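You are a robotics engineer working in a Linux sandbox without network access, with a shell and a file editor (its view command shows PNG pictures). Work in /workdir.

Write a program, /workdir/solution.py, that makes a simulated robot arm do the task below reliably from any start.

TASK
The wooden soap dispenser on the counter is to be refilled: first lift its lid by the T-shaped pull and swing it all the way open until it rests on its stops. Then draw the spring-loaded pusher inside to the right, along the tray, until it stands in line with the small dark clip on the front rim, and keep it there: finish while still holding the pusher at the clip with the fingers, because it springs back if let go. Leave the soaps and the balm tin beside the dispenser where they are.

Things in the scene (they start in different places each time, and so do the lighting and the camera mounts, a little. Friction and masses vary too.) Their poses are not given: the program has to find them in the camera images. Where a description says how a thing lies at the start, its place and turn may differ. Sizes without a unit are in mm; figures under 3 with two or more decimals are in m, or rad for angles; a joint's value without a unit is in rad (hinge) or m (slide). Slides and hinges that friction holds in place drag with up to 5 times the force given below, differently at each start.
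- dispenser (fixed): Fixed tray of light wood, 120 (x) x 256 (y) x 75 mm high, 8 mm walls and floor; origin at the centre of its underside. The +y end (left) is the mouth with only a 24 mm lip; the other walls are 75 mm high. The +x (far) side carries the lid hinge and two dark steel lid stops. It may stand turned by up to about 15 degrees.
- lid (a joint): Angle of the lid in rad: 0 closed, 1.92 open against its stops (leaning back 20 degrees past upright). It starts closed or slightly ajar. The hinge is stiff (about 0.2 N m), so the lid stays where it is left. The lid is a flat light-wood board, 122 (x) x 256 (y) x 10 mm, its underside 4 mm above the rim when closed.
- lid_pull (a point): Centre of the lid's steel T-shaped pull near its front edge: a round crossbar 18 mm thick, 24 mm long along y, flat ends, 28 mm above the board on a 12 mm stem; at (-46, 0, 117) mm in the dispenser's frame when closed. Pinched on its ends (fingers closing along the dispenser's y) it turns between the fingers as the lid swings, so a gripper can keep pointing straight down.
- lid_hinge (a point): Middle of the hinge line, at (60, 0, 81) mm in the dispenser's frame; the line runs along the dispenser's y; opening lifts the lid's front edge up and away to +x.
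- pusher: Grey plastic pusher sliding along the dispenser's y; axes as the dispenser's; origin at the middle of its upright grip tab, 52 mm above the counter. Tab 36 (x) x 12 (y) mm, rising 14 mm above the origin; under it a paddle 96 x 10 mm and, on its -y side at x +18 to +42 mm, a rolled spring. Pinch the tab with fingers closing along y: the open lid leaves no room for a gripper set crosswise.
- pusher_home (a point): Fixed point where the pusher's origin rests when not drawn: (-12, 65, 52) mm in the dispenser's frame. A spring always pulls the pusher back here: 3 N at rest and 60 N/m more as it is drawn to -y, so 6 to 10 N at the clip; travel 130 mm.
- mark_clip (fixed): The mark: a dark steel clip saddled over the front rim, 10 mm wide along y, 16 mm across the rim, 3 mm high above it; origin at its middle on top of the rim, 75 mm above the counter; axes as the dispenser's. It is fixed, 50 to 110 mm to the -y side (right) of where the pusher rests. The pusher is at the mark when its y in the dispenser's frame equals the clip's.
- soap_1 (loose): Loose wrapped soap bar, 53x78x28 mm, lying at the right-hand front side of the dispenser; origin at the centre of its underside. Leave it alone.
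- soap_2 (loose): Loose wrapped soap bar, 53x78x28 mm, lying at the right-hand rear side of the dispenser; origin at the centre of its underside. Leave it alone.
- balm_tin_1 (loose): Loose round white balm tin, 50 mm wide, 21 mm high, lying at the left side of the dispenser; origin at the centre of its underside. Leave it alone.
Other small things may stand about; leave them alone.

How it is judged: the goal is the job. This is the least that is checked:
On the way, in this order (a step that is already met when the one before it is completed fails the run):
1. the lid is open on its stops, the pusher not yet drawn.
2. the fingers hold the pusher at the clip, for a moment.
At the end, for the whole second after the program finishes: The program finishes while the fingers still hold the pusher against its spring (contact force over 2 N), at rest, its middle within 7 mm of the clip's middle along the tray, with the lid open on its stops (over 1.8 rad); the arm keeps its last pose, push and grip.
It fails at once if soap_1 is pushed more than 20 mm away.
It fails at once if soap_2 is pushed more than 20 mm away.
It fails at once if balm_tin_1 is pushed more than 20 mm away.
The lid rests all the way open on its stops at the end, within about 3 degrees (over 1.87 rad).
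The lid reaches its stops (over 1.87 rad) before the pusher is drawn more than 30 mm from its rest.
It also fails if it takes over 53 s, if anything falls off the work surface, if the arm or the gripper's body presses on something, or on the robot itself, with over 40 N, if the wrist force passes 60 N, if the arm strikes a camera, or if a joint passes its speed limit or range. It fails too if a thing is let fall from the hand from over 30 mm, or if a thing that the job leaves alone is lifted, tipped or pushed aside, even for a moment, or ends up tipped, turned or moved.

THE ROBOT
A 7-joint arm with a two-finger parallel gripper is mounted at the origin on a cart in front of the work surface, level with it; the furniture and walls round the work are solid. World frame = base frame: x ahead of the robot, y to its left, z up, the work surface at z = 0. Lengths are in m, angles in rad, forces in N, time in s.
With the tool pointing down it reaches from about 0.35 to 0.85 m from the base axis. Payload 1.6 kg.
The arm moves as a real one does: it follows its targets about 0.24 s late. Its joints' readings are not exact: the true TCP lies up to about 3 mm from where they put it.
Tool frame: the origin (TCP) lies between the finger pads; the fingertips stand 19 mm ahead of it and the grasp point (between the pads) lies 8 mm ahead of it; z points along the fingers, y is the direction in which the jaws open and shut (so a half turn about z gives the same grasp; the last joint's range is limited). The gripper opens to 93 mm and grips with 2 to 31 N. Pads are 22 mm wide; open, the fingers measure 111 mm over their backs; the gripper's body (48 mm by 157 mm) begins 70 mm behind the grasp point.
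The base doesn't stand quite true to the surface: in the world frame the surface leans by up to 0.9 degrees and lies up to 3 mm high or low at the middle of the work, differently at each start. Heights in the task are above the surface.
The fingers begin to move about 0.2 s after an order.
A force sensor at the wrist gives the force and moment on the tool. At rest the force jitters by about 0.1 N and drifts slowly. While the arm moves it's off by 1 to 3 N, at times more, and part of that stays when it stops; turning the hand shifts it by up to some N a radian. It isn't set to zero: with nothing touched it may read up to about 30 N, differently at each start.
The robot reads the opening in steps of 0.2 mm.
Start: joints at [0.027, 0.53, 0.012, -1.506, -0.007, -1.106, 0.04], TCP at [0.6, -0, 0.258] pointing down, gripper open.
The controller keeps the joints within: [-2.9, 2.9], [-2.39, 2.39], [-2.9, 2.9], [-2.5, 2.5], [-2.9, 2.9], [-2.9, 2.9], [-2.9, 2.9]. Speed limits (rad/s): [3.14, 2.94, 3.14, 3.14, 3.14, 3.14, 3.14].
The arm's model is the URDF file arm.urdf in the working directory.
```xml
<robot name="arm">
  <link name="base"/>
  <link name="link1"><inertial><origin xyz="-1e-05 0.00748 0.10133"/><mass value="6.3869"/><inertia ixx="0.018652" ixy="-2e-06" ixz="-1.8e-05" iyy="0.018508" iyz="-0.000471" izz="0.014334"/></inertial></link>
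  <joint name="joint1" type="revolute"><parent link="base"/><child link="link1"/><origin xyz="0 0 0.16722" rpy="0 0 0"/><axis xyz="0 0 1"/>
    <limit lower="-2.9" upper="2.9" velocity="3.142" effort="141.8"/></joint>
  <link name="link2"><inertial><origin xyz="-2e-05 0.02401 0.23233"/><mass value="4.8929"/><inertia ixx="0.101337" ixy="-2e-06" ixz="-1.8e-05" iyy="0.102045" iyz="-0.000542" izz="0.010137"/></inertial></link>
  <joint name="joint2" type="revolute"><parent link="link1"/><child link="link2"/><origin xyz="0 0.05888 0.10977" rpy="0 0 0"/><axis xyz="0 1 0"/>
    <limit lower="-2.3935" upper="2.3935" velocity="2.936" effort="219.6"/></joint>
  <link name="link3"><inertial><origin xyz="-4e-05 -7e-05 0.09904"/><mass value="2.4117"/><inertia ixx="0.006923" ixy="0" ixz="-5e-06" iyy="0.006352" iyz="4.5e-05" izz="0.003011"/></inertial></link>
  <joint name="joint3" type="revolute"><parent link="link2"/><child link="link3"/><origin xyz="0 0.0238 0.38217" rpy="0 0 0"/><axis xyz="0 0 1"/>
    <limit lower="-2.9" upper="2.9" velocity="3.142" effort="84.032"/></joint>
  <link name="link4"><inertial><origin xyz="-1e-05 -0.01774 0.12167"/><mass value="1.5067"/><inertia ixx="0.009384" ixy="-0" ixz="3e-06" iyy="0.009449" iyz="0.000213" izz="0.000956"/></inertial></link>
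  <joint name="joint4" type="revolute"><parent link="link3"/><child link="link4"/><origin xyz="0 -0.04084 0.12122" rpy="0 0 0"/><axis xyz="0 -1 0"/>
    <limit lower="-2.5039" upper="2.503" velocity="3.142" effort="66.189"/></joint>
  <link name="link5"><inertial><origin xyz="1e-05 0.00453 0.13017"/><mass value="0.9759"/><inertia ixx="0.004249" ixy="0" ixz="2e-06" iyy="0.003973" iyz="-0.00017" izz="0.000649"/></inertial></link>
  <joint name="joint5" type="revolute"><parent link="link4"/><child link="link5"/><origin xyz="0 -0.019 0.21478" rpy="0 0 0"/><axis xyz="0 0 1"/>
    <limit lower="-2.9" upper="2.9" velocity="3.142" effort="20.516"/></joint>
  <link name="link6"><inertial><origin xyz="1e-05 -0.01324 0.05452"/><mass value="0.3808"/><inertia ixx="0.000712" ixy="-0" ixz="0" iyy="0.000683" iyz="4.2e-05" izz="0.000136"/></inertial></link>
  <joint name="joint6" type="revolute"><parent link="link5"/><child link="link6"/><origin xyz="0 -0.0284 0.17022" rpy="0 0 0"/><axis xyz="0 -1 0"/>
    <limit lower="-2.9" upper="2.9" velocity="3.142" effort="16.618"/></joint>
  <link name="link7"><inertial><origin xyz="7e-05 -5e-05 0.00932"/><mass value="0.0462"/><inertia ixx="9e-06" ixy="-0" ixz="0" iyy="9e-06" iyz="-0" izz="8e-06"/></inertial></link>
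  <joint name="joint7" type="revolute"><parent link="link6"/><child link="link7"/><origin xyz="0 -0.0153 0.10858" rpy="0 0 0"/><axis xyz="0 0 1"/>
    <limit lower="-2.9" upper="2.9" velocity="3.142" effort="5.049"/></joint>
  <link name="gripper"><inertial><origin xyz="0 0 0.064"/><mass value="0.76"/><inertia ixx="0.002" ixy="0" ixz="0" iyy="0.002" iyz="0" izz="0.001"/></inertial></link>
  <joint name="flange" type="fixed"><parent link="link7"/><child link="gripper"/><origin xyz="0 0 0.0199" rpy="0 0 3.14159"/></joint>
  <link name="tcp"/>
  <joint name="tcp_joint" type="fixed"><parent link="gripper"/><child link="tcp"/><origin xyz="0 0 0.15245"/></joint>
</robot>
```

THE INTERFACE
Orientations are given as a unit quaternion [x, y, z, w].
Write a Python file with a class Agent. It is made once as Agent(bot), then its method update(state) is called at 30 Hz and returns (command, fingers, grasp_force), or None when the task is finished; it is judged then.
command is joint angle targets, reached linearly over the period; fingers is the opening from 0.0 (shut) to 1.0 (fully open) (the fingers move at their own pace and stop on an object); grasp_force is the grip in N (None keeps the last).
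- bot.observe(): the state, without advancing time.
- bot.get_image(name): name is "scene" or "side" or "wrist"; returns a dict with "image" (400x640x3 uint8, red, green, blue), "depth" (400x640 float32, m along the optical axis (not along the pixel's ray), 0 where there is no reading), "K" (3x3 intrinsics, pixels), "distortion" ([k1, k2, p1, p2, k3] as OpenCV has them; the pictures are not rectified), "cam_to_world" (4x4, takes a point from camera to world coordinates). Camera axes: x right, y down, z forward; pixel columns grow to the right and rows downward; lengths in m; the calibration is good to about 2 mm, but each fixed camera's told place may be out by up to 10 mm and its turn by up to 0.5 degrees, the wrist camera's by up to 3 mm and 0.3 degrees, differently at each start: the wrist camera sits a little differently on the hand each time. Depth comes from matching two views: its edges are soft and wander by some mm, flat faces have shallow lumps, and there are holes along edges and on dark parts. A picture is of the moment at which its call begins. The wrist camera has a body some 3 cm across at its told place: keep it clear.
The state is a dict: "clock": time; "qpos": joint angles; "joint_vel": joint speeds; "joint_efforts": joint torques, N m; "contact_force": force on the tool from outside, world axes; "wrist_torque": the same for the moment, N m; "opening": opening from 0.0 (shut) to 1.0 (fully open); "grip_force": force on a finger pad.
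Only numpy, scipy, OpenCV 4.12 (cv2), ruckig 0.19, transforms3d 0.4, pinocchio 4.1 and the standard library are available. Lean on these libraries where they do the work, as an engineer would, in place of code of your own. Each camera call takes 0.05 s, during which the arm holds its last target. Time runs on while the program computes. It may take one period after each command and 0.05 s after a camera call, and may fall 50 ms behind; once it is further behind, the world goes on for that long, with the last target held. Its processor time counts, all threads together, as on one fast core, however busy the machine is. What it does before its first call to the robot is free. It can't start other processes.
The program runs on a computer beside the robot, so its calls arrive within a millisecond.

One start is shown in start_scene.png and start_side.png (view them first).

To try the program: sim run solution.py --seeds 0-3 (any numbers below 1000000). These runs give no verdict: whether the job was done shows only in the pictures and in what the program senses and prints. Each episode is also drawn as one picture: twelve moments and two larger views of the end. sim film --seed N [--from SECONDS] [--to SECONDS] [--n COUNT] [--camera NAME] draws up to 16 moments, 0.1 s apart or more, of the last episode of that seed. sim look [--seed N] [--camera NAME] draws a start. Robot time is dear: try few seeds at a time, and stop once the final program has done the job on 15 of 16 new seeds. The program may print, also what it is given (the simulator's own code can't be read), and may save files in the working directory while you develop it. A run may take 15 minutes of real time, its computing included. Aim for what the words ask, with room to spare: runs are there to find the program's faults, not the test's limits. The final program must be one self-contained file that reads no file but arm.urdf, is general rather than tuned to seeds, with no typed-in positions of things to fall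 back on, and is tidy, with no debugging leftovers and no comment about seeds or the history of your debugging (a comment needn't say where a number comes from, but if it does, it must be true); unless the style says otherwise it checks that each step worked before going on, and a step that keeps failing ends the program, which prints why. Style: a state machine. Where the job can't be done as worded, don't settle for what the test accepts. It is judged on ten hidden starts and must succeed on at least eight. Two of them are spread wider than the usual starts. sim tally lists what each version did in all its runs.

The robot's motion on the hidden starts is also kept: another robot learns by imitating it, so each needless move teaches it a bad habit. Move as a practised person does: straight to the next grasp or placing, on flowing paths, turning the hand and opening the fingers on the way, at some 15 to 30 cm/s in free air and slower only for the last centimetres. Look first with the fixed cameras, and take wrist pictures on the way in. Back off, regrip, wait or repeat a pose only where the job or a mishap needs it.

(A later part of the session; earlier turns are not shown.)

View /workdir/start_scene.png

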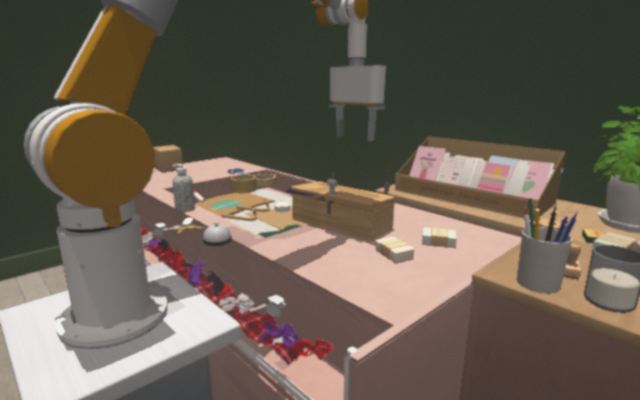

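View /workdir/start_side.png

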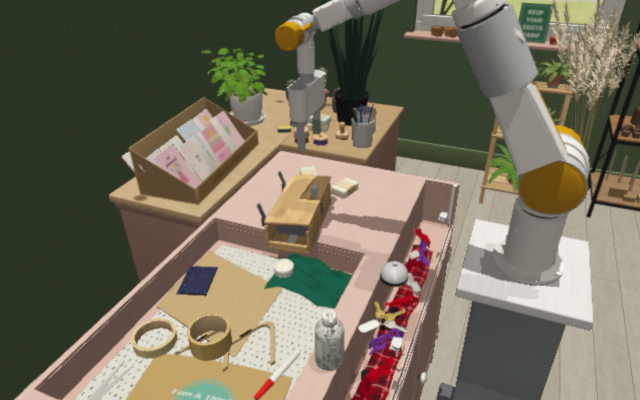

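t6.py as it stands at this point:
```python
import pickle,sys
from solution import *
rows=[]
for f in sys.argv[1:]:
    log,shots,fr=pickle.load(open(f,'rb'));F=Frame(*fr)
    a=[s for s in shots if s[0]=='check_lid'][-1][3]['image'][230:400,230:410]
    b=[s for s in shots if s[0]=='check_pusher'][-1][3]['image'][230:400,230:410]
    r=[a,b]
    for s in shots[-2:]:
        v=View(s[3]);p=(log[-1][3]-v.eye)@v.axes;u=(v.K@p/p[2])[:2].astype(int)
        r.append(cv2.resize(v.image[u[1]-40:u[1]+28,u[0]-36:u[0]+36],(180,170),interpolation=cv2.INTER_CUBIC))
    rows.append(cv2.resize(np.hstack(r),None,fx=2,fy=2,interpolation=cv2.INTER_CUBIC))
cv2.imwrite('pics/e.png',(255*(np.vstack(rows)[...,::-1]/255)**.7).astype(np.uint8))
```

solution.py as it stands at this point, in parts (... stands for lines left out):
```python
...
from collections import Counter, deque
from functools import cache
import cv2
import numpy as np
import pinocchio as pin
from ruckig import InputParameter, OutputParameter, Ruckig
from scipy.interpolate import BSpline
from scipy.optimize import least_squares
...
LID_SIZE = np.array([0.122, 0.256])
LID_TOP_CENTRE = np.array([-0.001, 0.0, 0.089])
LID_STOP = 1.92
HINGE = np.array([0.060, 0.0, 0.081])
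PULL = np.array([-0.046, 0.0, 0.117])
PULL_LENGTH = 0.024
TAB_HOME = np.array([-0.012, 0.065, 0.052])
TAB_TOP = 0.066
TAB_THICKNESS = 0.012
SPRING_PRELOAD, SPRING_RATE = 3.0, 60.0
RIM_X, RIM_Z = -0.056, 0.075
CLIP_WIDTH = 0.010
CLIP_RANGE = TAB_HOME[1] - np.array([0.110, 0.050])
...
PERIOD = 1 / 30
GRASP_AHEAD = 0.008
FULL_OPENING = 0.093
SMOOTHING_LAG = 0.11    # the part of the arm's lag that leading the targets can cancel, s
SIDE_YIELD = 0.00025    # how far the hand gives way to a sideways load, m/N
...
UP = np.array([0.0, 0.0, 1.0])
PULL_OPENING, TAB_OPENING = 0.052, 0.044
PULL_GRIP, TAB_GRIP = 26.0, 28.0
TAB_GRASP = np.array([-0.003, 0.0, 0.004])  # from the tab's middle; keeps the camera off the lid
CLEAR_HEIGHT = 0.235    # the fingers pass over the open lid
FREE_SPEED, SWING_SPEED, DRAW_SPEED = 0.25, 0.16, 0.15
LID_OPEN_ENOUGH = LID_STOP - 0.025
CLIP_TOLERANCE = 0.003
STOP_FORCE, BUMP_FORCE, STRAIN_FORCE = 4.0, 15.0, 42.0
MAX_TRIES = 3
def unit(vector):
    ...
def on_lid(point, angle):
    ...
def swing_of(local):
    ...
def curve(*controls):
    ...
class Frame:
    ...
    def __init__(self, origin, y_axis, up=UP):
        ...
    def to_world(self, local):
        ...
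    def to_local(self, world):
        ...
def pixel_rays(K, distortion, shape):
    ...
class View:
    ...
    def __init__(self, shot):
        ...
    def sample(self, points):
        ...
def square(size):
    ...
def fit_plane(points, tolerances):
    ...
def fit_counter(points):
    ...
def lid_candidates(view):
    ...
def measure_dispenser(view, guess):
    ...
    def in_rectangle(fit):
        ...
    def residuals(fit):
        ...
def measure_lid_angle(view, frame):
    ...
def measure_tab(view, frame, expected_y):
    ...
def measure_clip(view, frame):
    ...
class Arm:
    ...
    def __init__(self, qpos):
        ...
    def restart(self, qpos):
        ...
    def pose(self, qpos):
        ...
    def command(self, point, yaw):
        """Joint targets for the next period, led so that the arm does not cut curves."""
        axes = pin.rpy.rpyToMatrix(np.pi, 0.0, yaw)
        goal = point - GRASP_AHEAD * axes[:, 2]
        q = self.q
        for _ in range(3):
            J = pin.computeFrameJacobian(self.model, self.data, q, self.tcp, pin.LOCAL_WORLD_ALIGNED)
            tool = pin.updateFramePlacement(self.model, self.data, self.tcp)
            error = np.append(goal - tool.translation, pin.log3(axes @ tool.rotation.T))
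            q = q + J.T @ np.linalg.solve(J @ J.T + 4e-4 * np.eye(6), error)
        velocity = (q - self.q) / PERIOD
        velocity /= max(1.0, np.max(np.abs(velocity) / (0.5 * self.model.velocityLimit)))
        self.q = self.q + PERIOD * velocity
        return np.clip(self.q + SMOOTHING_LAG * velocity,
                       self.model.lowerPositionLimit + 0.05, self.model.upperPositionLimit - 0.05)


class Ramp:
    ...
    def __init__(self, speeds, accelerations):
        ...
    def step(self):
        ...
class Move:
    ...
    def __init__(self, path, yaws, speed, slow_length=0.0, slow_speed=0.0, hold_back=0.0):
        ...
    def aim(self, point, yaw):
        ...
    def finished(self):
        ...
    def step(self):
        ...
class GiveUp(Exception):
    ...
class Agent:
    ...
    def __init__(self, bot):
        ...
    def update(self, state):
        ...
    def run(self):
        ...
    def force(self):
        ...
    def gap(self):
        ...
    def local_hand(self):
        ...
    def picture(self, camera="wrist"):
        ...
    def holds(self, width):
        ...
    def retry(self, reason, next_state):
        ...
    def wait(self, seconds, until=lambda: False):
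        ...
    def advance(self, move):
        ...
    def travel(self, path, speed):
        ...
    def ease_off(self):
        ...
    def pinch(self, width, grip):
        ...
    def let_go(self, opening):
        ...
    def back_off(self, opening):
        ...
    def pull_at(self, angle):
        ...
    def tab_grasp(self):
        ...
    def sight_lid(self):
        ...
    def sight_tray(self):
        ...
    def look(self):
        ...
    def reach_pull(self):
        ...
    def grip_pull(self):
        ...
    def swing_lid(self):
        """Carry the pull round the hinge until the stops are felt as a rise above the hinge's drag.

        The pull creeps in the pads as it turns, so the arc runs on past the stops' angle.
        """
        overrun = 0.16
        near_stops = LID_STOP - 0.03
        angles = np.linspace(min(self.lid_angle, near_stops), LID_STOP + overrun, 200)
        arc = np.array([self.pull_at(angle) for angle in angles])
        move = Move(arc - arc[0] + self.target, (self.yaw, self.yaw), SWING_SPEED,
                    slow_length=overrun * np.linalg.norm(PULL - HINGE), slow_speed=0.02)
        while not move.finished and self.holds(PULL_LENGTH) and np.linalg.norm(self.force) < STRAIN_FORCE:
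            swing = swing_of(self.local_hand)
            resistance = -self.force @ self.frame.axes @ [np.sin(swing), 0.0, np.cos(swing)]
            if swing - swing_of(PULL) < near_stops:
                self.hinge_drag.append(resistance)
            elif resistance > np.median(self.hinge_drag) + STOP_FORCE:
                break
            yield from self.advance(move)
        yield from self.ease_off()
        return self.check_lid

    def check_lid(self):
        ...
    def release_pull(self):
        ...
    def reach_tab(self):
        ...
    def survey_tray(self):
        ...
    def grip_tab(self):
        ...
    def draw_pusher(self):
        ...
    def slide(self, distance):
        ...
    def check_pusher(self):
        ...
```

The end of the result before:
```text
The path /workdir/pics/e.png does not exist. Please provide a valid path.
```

```bash
cd /workdir; python3 t6.py data/run*; cat > t7.py <<'E'
import pickle,glob
from solution import *
for f in sorted(glob.glob('data/run*')+glob.glob('data/old/run_17992195*')):
    log,shots,fr=pickle.load(open(f,'rb'));F=Frame(*fr)
    for ph,n,ck,sh,h,_ in shots:
        if ph=='reach_tab':
            v=View(sh);c=measure_clip(v,F);ys=np.arange(-.065,.035,.0005)
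            col,ok=v.sample(F.to_world(np.column_stack([ys*0+RIM_X+.001,ys,ys*0+.077])));w=(col[:,0]-col[:,2])/(col[:,0]+col[:,2]+10)
            hid=ys[~ok];print(c and round(c,4),'clip w %.2f wood %.2f min %.2f'%(w[abs(ys-c)<.003].max(),np.percentile(w[ok],75),w[ok&(abs(ys-c)>.009)].min()),'hidden',(hid.min().round(3),hid.max().round(3)) if len(hid) else None)
        if ph in('look','reach_pull') and n=='wrist':
            r=measure_dispenser(View(sh),F);print('   ',ph,r and ((F.to_local(r[0].origin)*1e3).round(1),round(np.degrees(r[0].yaw-F.yaw),2),round(r[1],3)))
q0=[0.027, 0.53, 0.012, -1.506, -0.007, -1.106, 0.04]
for g in([.78,.25,.24],[.8,.28,.24],[.82,.3,.24],[.36,.1,.12],[.33,0,.12]):
    a=Arm(q0);p0=a.pose(q0)[0];m=Move(curve(p0,np.array(g)),(0,.3),.25);vs=[]
    while not m.finished: q=a.command(*m.step());vs.append(q)
    print(g,round(np.hypot(*g[:2]),3),((a.pose(a.q)[0]-g)*1e3).round(1),a.q.round(2),np.abs(np.diff(vs,axis=0)).max()*30)
E
python3 t7.py
cat > fault.py <<'E'

_B=Agent
_mc=measure_clip
_n=[0]
def measure_clip(v,f):
    _n[0]+=1
    return None if _n[0]<=3 else _mc(v,f)
class Agent(_B):
    dropped=False; d2=False; t=None
    def update(s,st):
        r=super().update(st)
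        if r is None: return r
        if s.ph()=='swing_lid' and not s.dropped and swing_of(s.local_hand)>1.0: s.dropped=True; s.opening=PULL_OPENING
        if s.ph()=='swing_lid' and s.dropped and not s.d2 and s.failures and swing_of(s.local_hand)>2.2: s.d2=True; s.hinge_drag.extend([-20]*8); s.t=0
        return r
E
cat solution.py tail.py fault.py > devf.py; sim run devf.py --seeds 8
```

View /workdir/pics/e.png

```text
    look (array([ 1.5, -0. ,  0. ]), np.float64(-0.09), np.float64(0.001))
    reach_pull (array([ 0.7, -0. , -0.1]), np.float64(-0.02), np.float64(0.002))
    reach_pull (array([ 0. ,  0. , -0.1]), np.float64(-0.01), np.float64(0.002))
-0.018 clip w 0.01 wood 0.32 min 0.29 hidden (np.float64(-0.065), np.float64(-0.034))
-0.0185 clip w 0.02 wood 0.31 min 0.29 hidden (np.float64(0.012), np.float64(0.031))
    look (array([ 1.6,  0.1, -0.4]), np.float64(-0.06), np.float64(0.141))
    reach_pull (array([ 0.6,  0.2, -0.1]), np.float64(-0.09), np.float64(0.141))
    reach_pull (array([-0.,  0.,  0.]), np.float64(0.01), np.float64(0.141))
-0.0217 clip w 0.03 wood 0.31 min 0.29 hidden (np.float64(-0.065), np.float64(-0.037))
-0.022 clip w 0.04 wood 0.32 min 0.23 hidden (np.float64(0.013), np.float64(0.032))
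    look None
    reach_pull (array([ 0.8,  0.1, -0.2]), np.float64(0.12), np.float64(0.07))
    reach_pull (array([ 0., -0., -0.]), np.float64(-0.0), np.float64(0.071))
0.0 clip w -0.01 wood 0.35 min 0.34 hidden (np.float64(-0.065), np.float64(-0.035))
-0.0005 clip w 0.00 wood 0.35 min 0.32 hidden (np.float64(0.014), np.float64(0.033))
    look (array([ 0.7,  0.1, -0.3]), np.float64(-0.11), np.float64(0.126))
    reach_pull (array([ 0.5,  0.2, -0.3]), np.float64(-0.14), np.float64(0.126))
    reach_pull (array([ 0. ,  0. , -0.1]), np.float64(0.0), np.float64(0.127))
-0.006 clip w 0.00 wood 0.32 min 0.28 hidden (np.float64(-0.065), np.float64(-0.036))
-0.007 clip w 0.02 wood 0.32 min 0.28 hidden (np.float64(0.012), np.float64(0.032))
    look (array([ 1.3,  0.4, -0.4]), np.float64(-0.04), np.float64(0.112))
    reach_pull (array([ 0.9,  0.3, -0.3]), np.float64(-0.1), np.float64(0.112))
    reach_pull (array([ 0.,  0., -0.]), np.float64(-0.0), np.float64(0.112))
-0.0205 clip w 0.04 wood 0.30 min 0.26 hidden (np.float64(-0.065), np.float64(-0.044))
-0.0215 clip w 0.04 wood 0.31 min 0.24 hidden (np.float64(0.009), np.float64(0.03))
    look None
    reach_pull (array([-0.1, -0.6,  0.1]), np.float64(-0.02), np.float64(0.044))
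    reach_pull (array([ 0.,  0., -0.]), np.float64(0.0), np.float64(0.045))
0.0078 clip w 0.03 wood 0.36 min 0.34 hidden (np.float64(-0.065), np.float64(-0.032))
0.0078 clip w 0.02 wood 0.36 min 0.32 hidden (np.float64(0.015), np.float64(0.034))
[0.78, 0.25, 0.24] 0.819 [-0. -0.  0.] [ 0.26  1.    0.26 -0.61 -0.22 -1.55  0.11] 1.0728283905970437
[0.8, 0.28, 0.24] 0.848 [-0. -0. -0.] [ 0.31  1.13  0.33 -0.31 -0.3  -1.72  0.11] 1.432821846724347
[0.82, 0.3, 0.24] 0.873 [-14.  -12.   -9.4] [ 0.28  1.19  0.81 -0.2  -0.76 -1.83  0.13] 4.864574024621989
[0.36, 0.1, 0.12] 0.374 [ 0. -0.  0.] [ 0.33  0.38  0.   -2.26 -0.   -0.51  0.03] 0.8148688248106728
[0.33, 0, 0.12] 0.33 [ 0. -0.  0.] [ 0.09  0.33 -0.03 -2.35  0.02 -0.46 -0.26] 0.8694754721993037
seed 8: ran (8.85 s)
  peaks (forces smoothed over 0.04 s; joint_speed as a share of its limit): {'wrist_N': 18.51, 'joint_speed': 0.17}
  printed:
    Trying again: the pull was lost or the lid not seen
    Trying again: the lid stopped short of its stops
    Trying again: the lid stopped short of its stops
    Stopped: the lid stopped short of its stops, 3 times
    /workdir/data/run_1799219782.16.pkl [ 0.485  0.224 -0.   ] 7.6 clip None lid 1.884043404667032
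seed 8 drawn, picture: /workdir/pics/film_17_8.png
1 run
```

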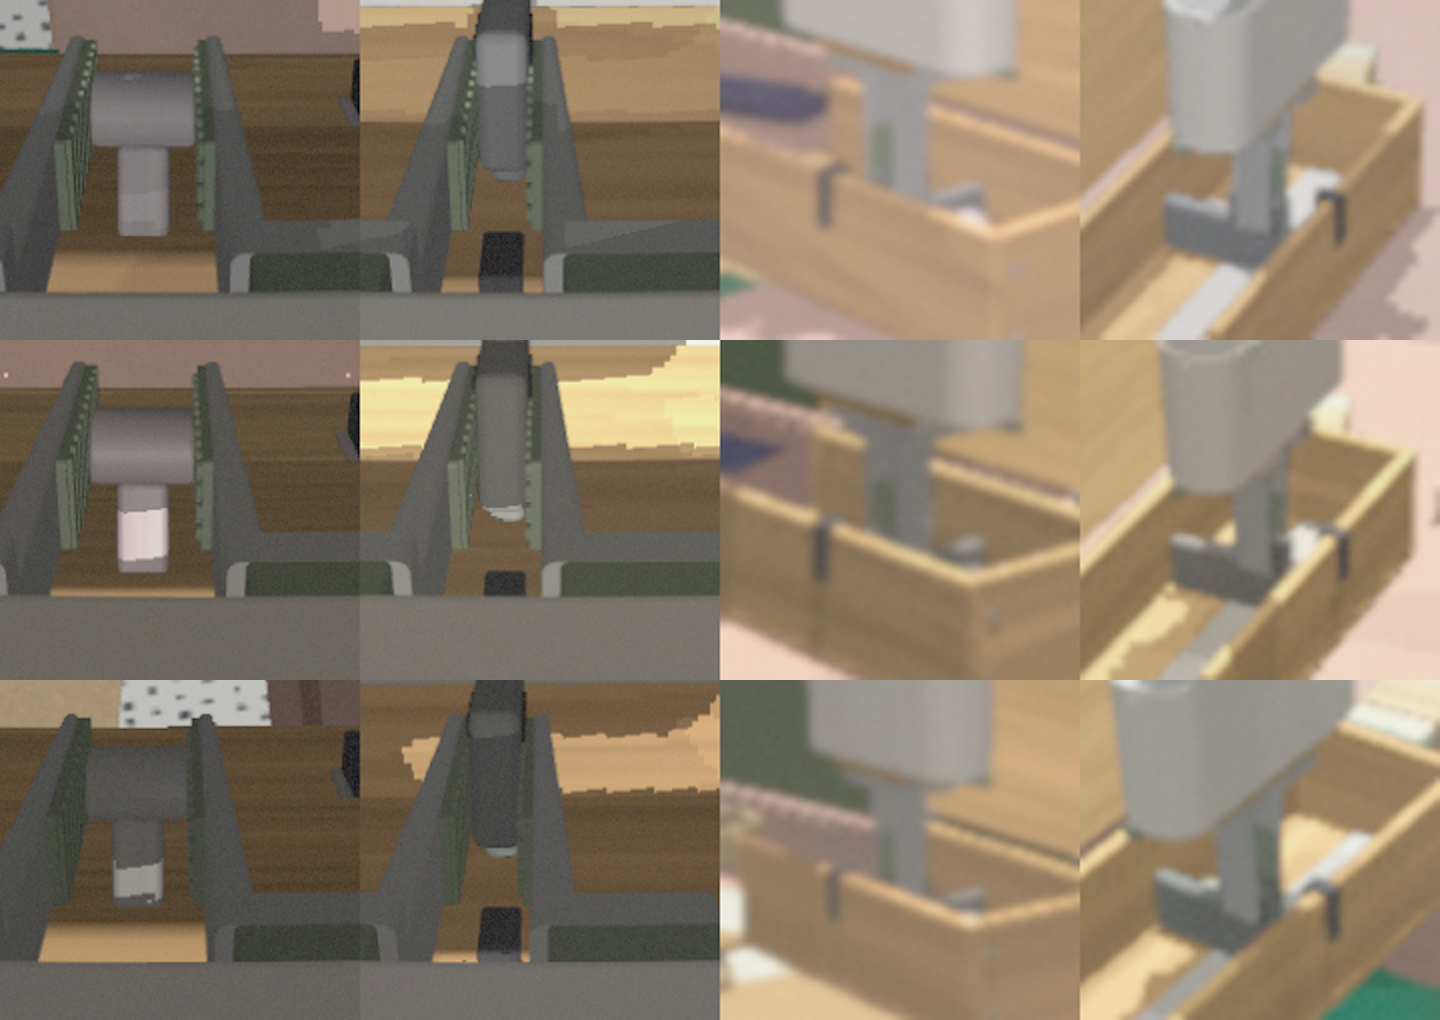

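```bash
cd /workdir; python3 - <<'E'
s=open('solution.py').read()
s=s.replace("""+ STOP_FORCE:
                break""","""+ STOP_FORCE:
                # Should this prove not to be the stops, the next try must push harder than this.
                self.hinge_drag.extend([resistance] * self.hinge_drag.maxlen)
                break""")
s=s.replace("""            q = q + J.T @ np.linalg.solve(J @ J.T + 4e-4 * np.eye(6), error)""","""            damping = 4e-4 + 0.5 * np.linalg.norm(error[:3])  # keeps a stretched arm calm
            q = q + J.T @ np.linalg.solve(J @ J.T + damping * np.eye(6), error)""")
open('solution.py','w').write(s)
E
python3 t7.py 2>&1 | tail -8; rm data/run_1799219782*; python3 t7.py | tail -5; cat solution.py tail.py fault.py > devf.py; sim run devf.py --seeds 8
```

```text
    reach_pull (array([-0.,  0., -0.]), np.float64(-0.0), np.float64(0.183))
    reach_pull None
    reach_pull (array([-2.1,  1. ,  1.1]), np.float64(0.11), np.float64(1.047))
[0.78, 0.25, 0.24] 0.819 [-0. -0.  0.] [ 0.26  1.    0.26 -0.61 -0.22 -1.55  0.11] 1.072733658927355
[0.8, 0.28, 0.24] 0.848 [-0. -0. -0.] [ 0.31  1.13  0.33 -0.31 -0.3  -1.72  0.11] 1.431443490529053
[0.82, 0.3, 0.24] 0.873 [-14.8  -5.4  -4.6] [ 0.33  1.2   0.54 -0.13 -0.52 -1.82  0.11] 2.3490519701694375
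[0.36, 0.1, 0.12] 0.374 [ 0. -0.  0.] [ 0.33  0.38  0.   -2.26 -0.   -0.51  0.03] 0.8148752474121568
[0.33, 0, 0.12] 0.33 [ 0. -0.  0.] [ 0.09  0.33 -0.03 -2.35  0.02 -0.46 -0.26] 0.8694805123874172
[0.78, 0.25, 0.24] 0.819 [-0. -0.  0.] [ 0.26  1.    0.26 -0.61 -0.22 -1.55  0.11] 1.072733658927355
[0.8, 0.28, 0.24] 0.848 [-0. -0. -0.] [ 0.31  1.13  0.33 -0.31 -0.3  -1.72  0.11] 1.431443490529053
[0.82, 0.3, 0.24] 0.873 [-14.8  -5.4  -4.6] [ 0.33  1.2   0.54 -0.13 -0.52 -1.82  0.11] 2.3490519701694375
[0.36, 0.1, 0.12] 0.374 [ 0. -0.  0.] [ 0.33  0.38  0.   -2.26 -0.   -0.51  0.03] 0.8148752474121568
[0.33, 0, 0.12] 0.33 [ 0. -0.  0.] [ 0.09  0.33 -0.03 -2.35  0.02 -0.46 -0.26] 0.8694805123874172
seed 8: ran (16.92 s)
  peaks (forces smoothed over 0.04 s; joint_speed as a share of its limit): {'wrist_N': 27.42, 'joint_speed': 0.19}
  printed:
    Trying again: the pull was lost or the lid not seen
    Trying again: the lid stopped short of its stops
    Trying again: the wrist camera did not make out clip and tab
    Done: lid at 1.92 rad, pusher held 0.2 mm from the clip
    /workdir/data/run_1799219889.65.pkl [ 0.485  0.224 -0.   ] 7.6 clip -0.020249999999999962 lid 1.9196948397155589
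seed 8 drawn, picture: /workdir/pics/film_18_8.png
1 run
```

```bash
cd /workdir; python3 - <<'E'
import re
s=open('solution.py').read()
for n in set(re.findall(r'\b[A-Z][A-Z_]{2,}\b',s))|set(re.findall(r'def (\w+)',s)):
    if len(re.findall(r'\b'+n+r'\b',s))<2: print(n,end=' ')
print(max(map(len,s.splitlines())))
E
head -8 solution.py; sim run solution.py --seeds 1000-1007
```

```text
INTER_LINEAR MORPH_OPEN INTER_NEAREST CHAIN_APPROX_SIMPLE CHAIN_APPROX_NONE LOCAL_WORLD_ALIGNED MORPH_ELLIPSE 114
"""Open the soap dispenser's lid, then draw its pusher to the clip and hold it there.

States: look -> reach_pull -> grip_pull -> swing_lid -> check_lid -> release_pull -> reach_tab
-> grip_tab -> draw_pusher -> check_pusher.
A step that fails is tried again; one that keeps failing ends the program, which says why.
"""
from collections import Counter, deque
from functools import cache
seed 1000: ran (10.38 s, 0.05 s of it while the program computed)
  peaks (forces smoothed over 0.04 s; joint_speed as a share of its limit): {'wrist_N': 20.55, 'joint_speed': 0.2}
  printed:
    Done: lid at 1.92 rad, pusher held 0.2 mm from the clip
seed 1001: ran (10.07 s, 0.13 s of it while the program computed)
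  peaks (forces smoothed over 0.04 s; joint_speed as a share of its limit): {'wrist_N': 22.65, 'joint_speed': 0.2}
  printed:
    Done: lid at 1.92 rad, pusher held 0.3 mm from the clip
seed 1002: ran (10.07 s, 0.13 s of it while the program computed)
  peaks (forces smoothed over 0.04 s; joint_speed as a share of its limit): {'wrist_N': 19.05, 'joint_speed': 0.2}
  printed:
    Done: lid at 1.92 rad, pusher held 0.1 mm from the clip
seed 1003: ran (9.67 s, 0.07 s of it while the program computed)
  peaks (forces smoothed over 0.04 s; joint_speed as a share of its limit): {'wrist_N': 23.03, 'joint_speed': 0.2}
  printed:
    Done: lid at 1.92 rad, pusher held 0.9 mm from the clip
seed 1004: ran (9.53 s)
  peaks (forces smoothed over 0.04 s; joint_speed as a share of its limit): {'wrist_N': 23.37, 'joint_speed': 0.22}
  printed:
    Done: lid at 1.92 rad, pusher held 0.8 mm from the clip
seed 1005: ran (10.3 s)
  peaks (forces smoothed over 0.04 s; joint_speed as a share of its limit): {'wrist_N': 19.06, 'joint_speed': 0.18}
  printed:
    Done: lid at 1.92 rad, pusher held 0.2 mm from the clip
seed 1006: ran (9.93 s)
  peaks (forces smoothed over 0.04 s; joint_speed as a share of its limit): {'wrist_N': 24.03, 'joint_speed': 0.21}
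  printed:
    Done: lid at 1.92 rad, pusher held 0.4 mm from the clip
seed 1007: ran (9.93 s)
  peaks (forces smoothed over 0.04 s; joint_speed as a share of its limit): {'wrist_N': 19.33, 'joint_speed': 0.2}
  printed:
    Done: lid at 1.92 rad, pusher held 0.1 mm from the clip
seed 1000 drawn, picture: /workdir/pics/film_26_1000.png
seed 1001 drawn, picture: /workdir/pics/film_26_1001.png
seed 1002 drawn, picture: /workdir/pics/film_26_1002.png
seed 1003 drawn, picture: /workdir/pics/film_26_1003.png
seed 1004 drawn, picture: /workdir/pics/film_26_1004.png
seed 1005 drawn, picture: /workdir/pics/film_26_1005.png
seed 1006 drawn, picture: /workdir/pics/film_26_1006.png
seed 1007 drawn, picture: /workdir/pics/film_26_1007.png
8 run
```

```bash
cd /workdir; sim run solution.py --seeds 1008-1015 | grep -v drawn; python3 - <<'E'
import cv2,glob,numpy as np
fs=sorted(glob.glob('pics/film_*_10[01]?.png'),key=lambda f:f[-8:]);print(len(fs))
ims=[cv2.imread(f) for f in fs]
t=[cv2.resize(i[675:],None,fx=.5,fy=.5,interpolation=cv2.INTER_AREA) for i in ims]
cv2.imwrite('pics/ends.png',np.vstack([np.hstack(t[i:i+4]) for i in range(0,16,4)]))
t=[np.hstack([i[70:170,100:250],i[520:620,1000:1150]]) for i in ims]
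cv2.imwrite('pics/ba.png',cv2.resize(np.vstack([np.hstack(t[i:i+4]) for i in range(0,16,4)]),None,fx=1.7,fy=1.7,interpolation=cv2.INTER_CUBIC))
E
sim tally
```

View /workdir/pics/ends.png

View /workdir/pics/ba.png

```text
seed 1008: ran (9.4 s)
  peaks (forces smoothed over 0.04 s; joint_speed as a share of its limit): {'wrist_N': 21.43, 'joint_speed': 0.26}
  printed:
    Done: lid at 1.92 rad, pusher held 0.0 mm from the clip
seed 1009: ran (10.13 s)
  peaks (forces smoothed over 0.04 s; joint_speed as a share of its limit): {'wrist_N': 27.93, 'joint_speed': 0.19}
  printed:
    Done: lid at 1.92 rad, pusher held 0.1 mm from the clip
seed 1010: ran (9.6 s)
  peaks (forces smoothed over 0.04 s; joint_speed as a share of its limit): {'wrist_N': 22.33, 'joint_speed': 0.24}
  printed:
    Done: lid at 1.92 rad, pusher held 0.5 mm from the clip
seed 1011: ran (10.27 s)
  peaks (forces smoothed over 0.04 s; joint_speed as a share of its limit): {'wrist_N': 25.98, 'joint_speed': 0.23}
  printed:
    Done: lid at 1.92 rad, pusher held 0.5 mm from the clip
seed 1012: ran (9.63 s)
  peaks (forces smoothed over 0.04 s; joint_speed as a share of its limit): {'wrist_N': 23.97, 'joint_speed': 0.24}
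  printed:
    Done: lid at 1.92 rad, pusher held 0.4 mm from the clip
seed 1013: ran (9.67 s)
  peaks (forces smoothed over 0.04 s; joint_speed as a share of its limit): {'wrist_N': 20.46, 'joint_speed': 0.24}
  printed:
    Done: lid at 1.92 rad, pusher held 1.0 mm from the clip
seed 1014: ran (9.7 s)
  peaks (forces smoothed over 0.04 s; joint_speed as a share of its limit): {'wrist_N': 21.13, 'joint_speed': 0.29}
  printed:
    Done: lid at 1.92 rad, pusher held 0.6 mm from the clip
seed 1015: ran (9.53 s)
  peaks (forces smoothed over 0.04 s; joint_speed as a share of its limit): {'wrist_N': 17.05, 'joint_speed': 0.23}
  printed:
    Done: lid at 1.92 rad, pusher held 1.2 mm from the clip
8 run
16
version 1, cap.py: 8 runs, on seeds 0-7; peak wrist force 0 N, highest fall 0 mm, largest shift of a thing to be left alone 0 mm
version 2, dev.py: 2 runs, on seeds 0-1; peak wrist force 20 N, highest fall 0 mm, largest shift of a thing to be left alone 0 mm
version 3, dev.py: 3 runs, on seeds 2-4; peak wrist force 39 N, highest fall 0 mm, largest shift of a thing to be left alone 0 mm
version 4, dev.py: 3 runs, on seeds 5-7; peak wrist force 22 N, highest fall 0 mm, largest shift of a thing to be left alone 0 mm
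version 5, devf.py: 1 runs, on seeds 8; peak wrist force 18 N, highest fall 0 mm, largest shift of a thing to be left alone 0 mm
version 6, devf.py: 1 runs, on seeds 8; peak wrist force 27 N, highest fall 0 mm, largest shift of a thing to be left alone 0 mm
version 7, solution.py as it stands: 16 runs, on seeds 1000-1015; peak wrist force 28 N, highest fall 0 mm, largest shift of a thing to be left alone 0 mm
```

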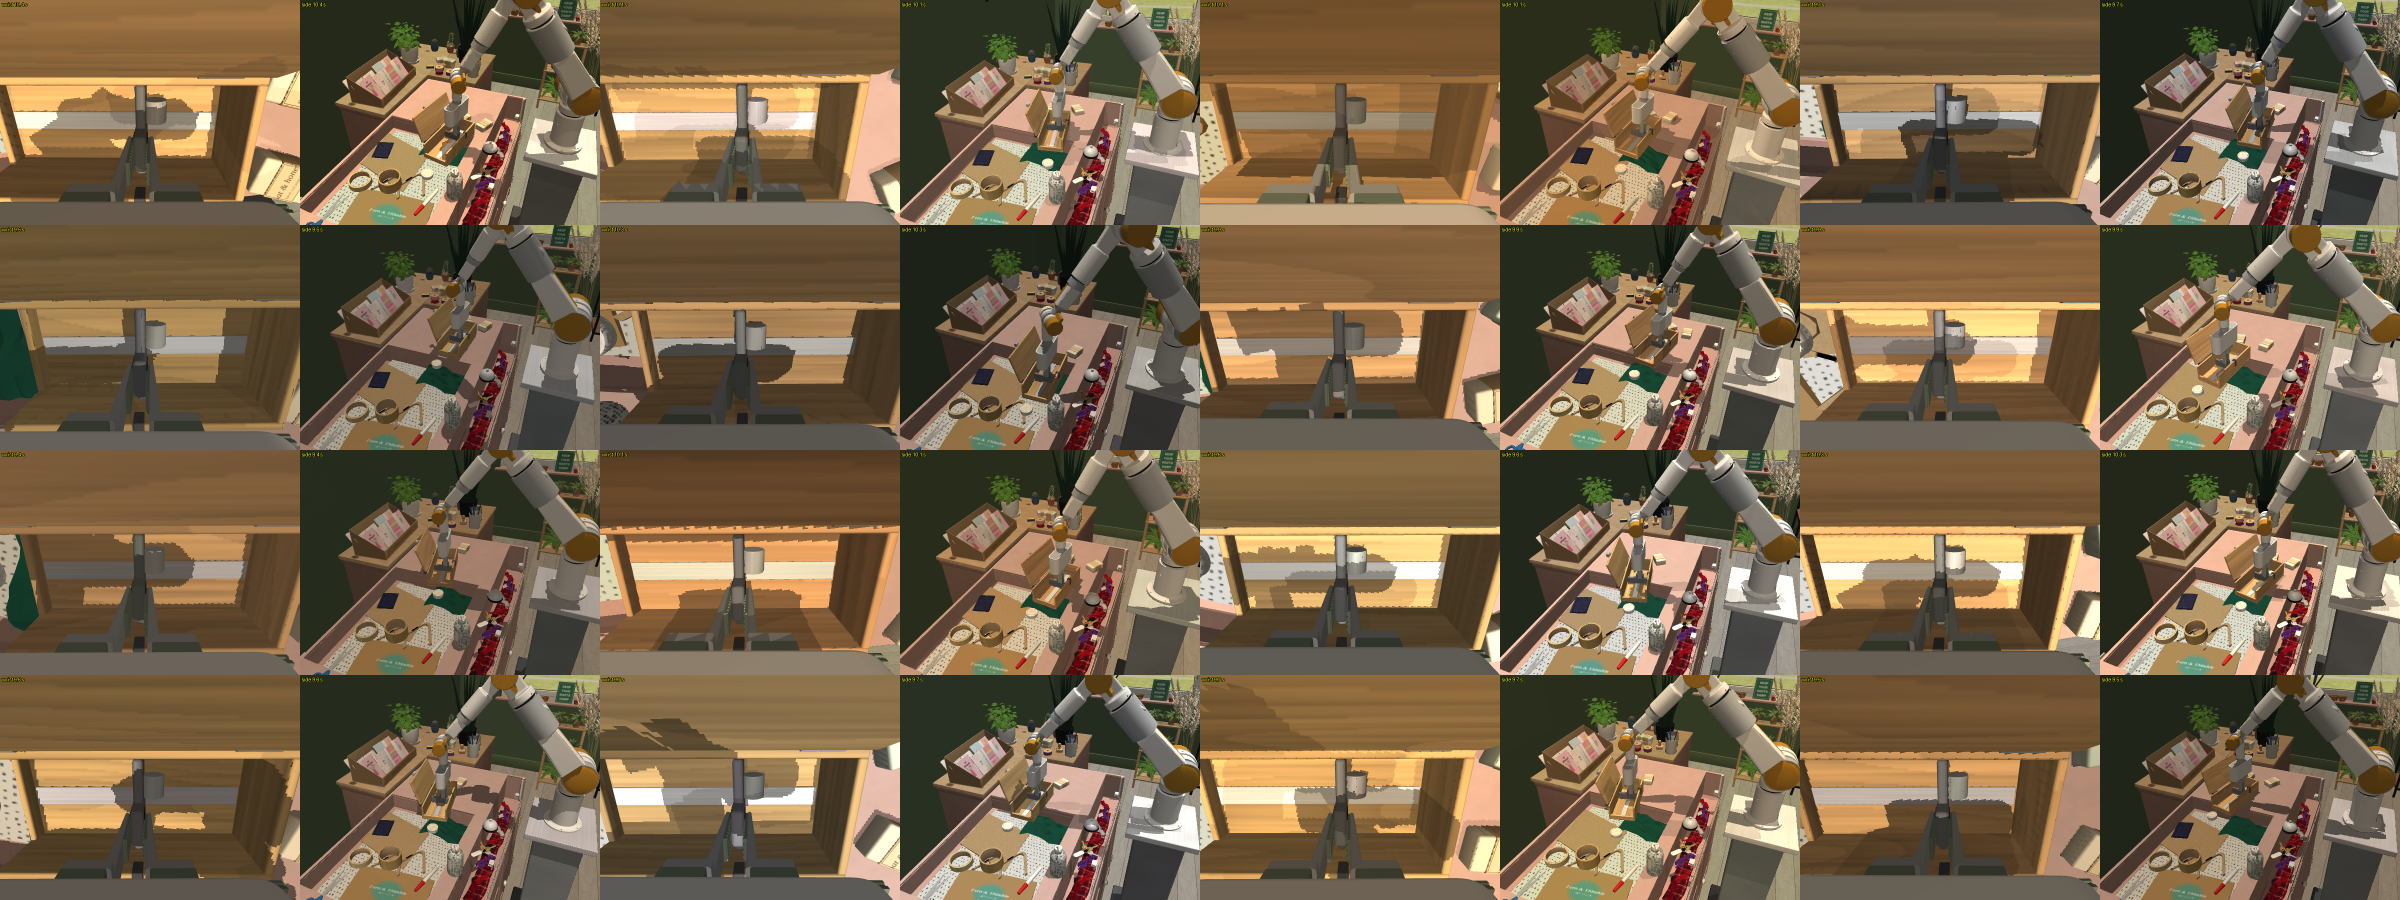

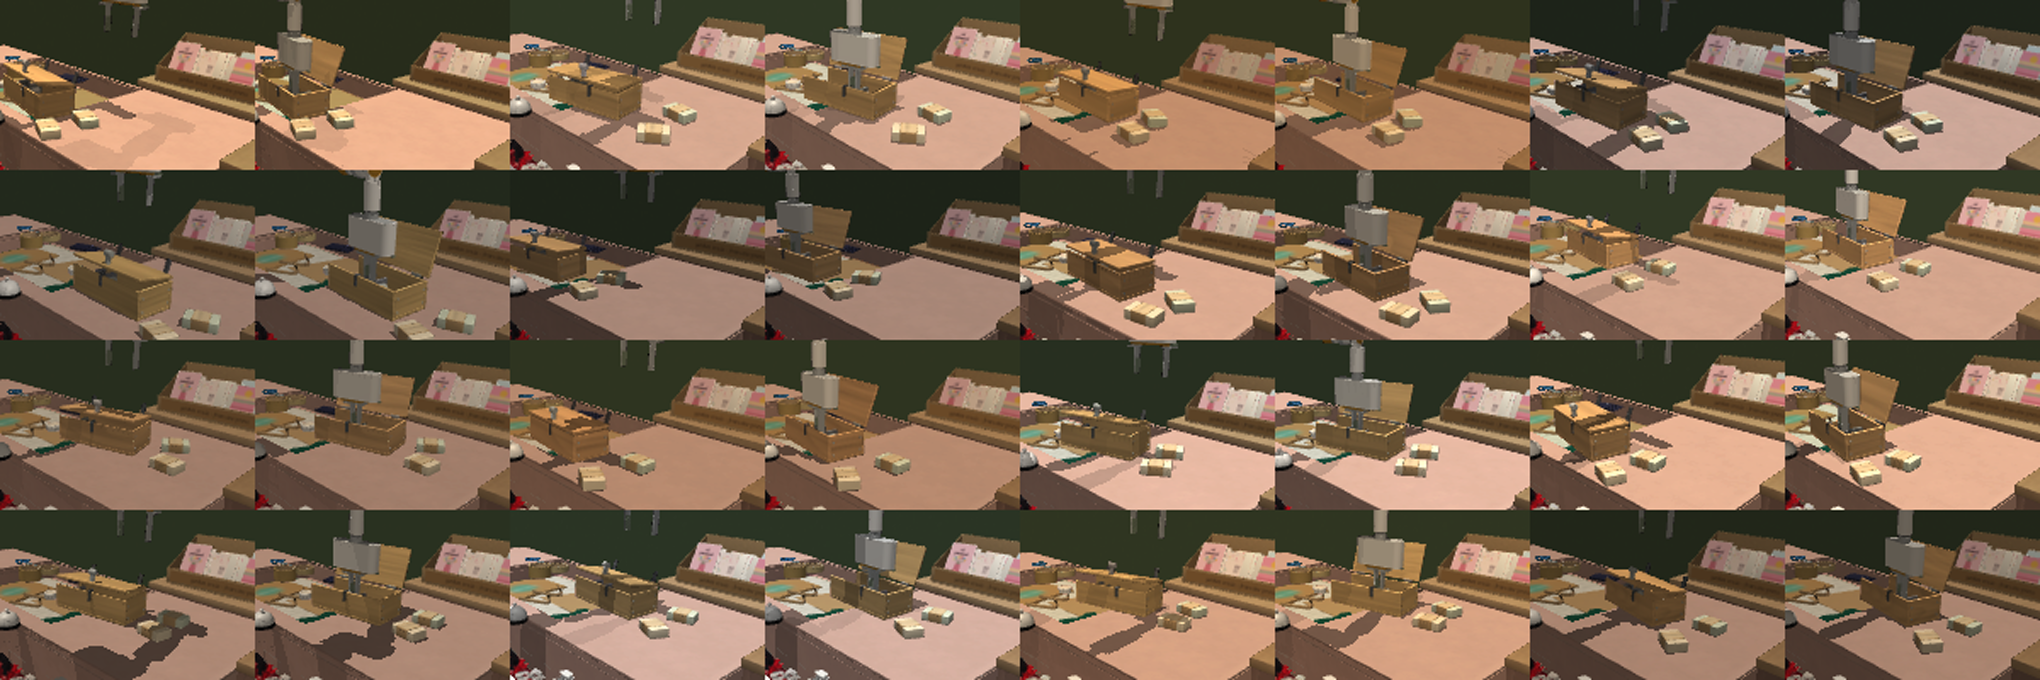

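```bash
cd /workdir; mkdir -p scratch; mv cap.py viz.py per.py part1.py dev*.py t?.py tail.py fault.py data scratch/; rm -rf __pycache__; ls; sim tally solution.py
```

```text
arm.urdf
pics
scratch
solution.py
start_scene.png
start_side.png
version 1, cap.py: 8 runs, on seeds 0-7; peak wrist force 0 N, highest fall 0 mm, largest shift of a thing to be left alone 0 mm
version 2, dev.py: 2 runs, on seeds 0-1; peak wrist force 20 N, highest fall 0 mm, largest shift of a thing to be left alone 0 mm
version 3, dev.py: 3 runs, on seeds 2-4; peak wrist force 39 N, highest fall 0 mm, largest shift of a thing to be left alone 0 mm
version 4, dev.py: 3 runs, on seeds 5-7; peak wrist force 22 N, highest fall 0 mm, largest shift of a thing to be left alone 0 mm
version 5, devf.py: 1 runs, on seeds 8; peak wrist force 18 N, highest fall 0 mm, largest shift of a thing to be left alone 0 mm
version 6, devf.py: 1 runs, on seeds 8; peak wrist force 27 N, highest fall 0 mm, largest shift of a thing to be left alone 0 mm
version 7, solution.py as it stands: 16 runs, on seeds 1000-1015; peak wrist force 28 N, highest fall 0 mm, largest shift of a thing to be left alone 0 mm
```

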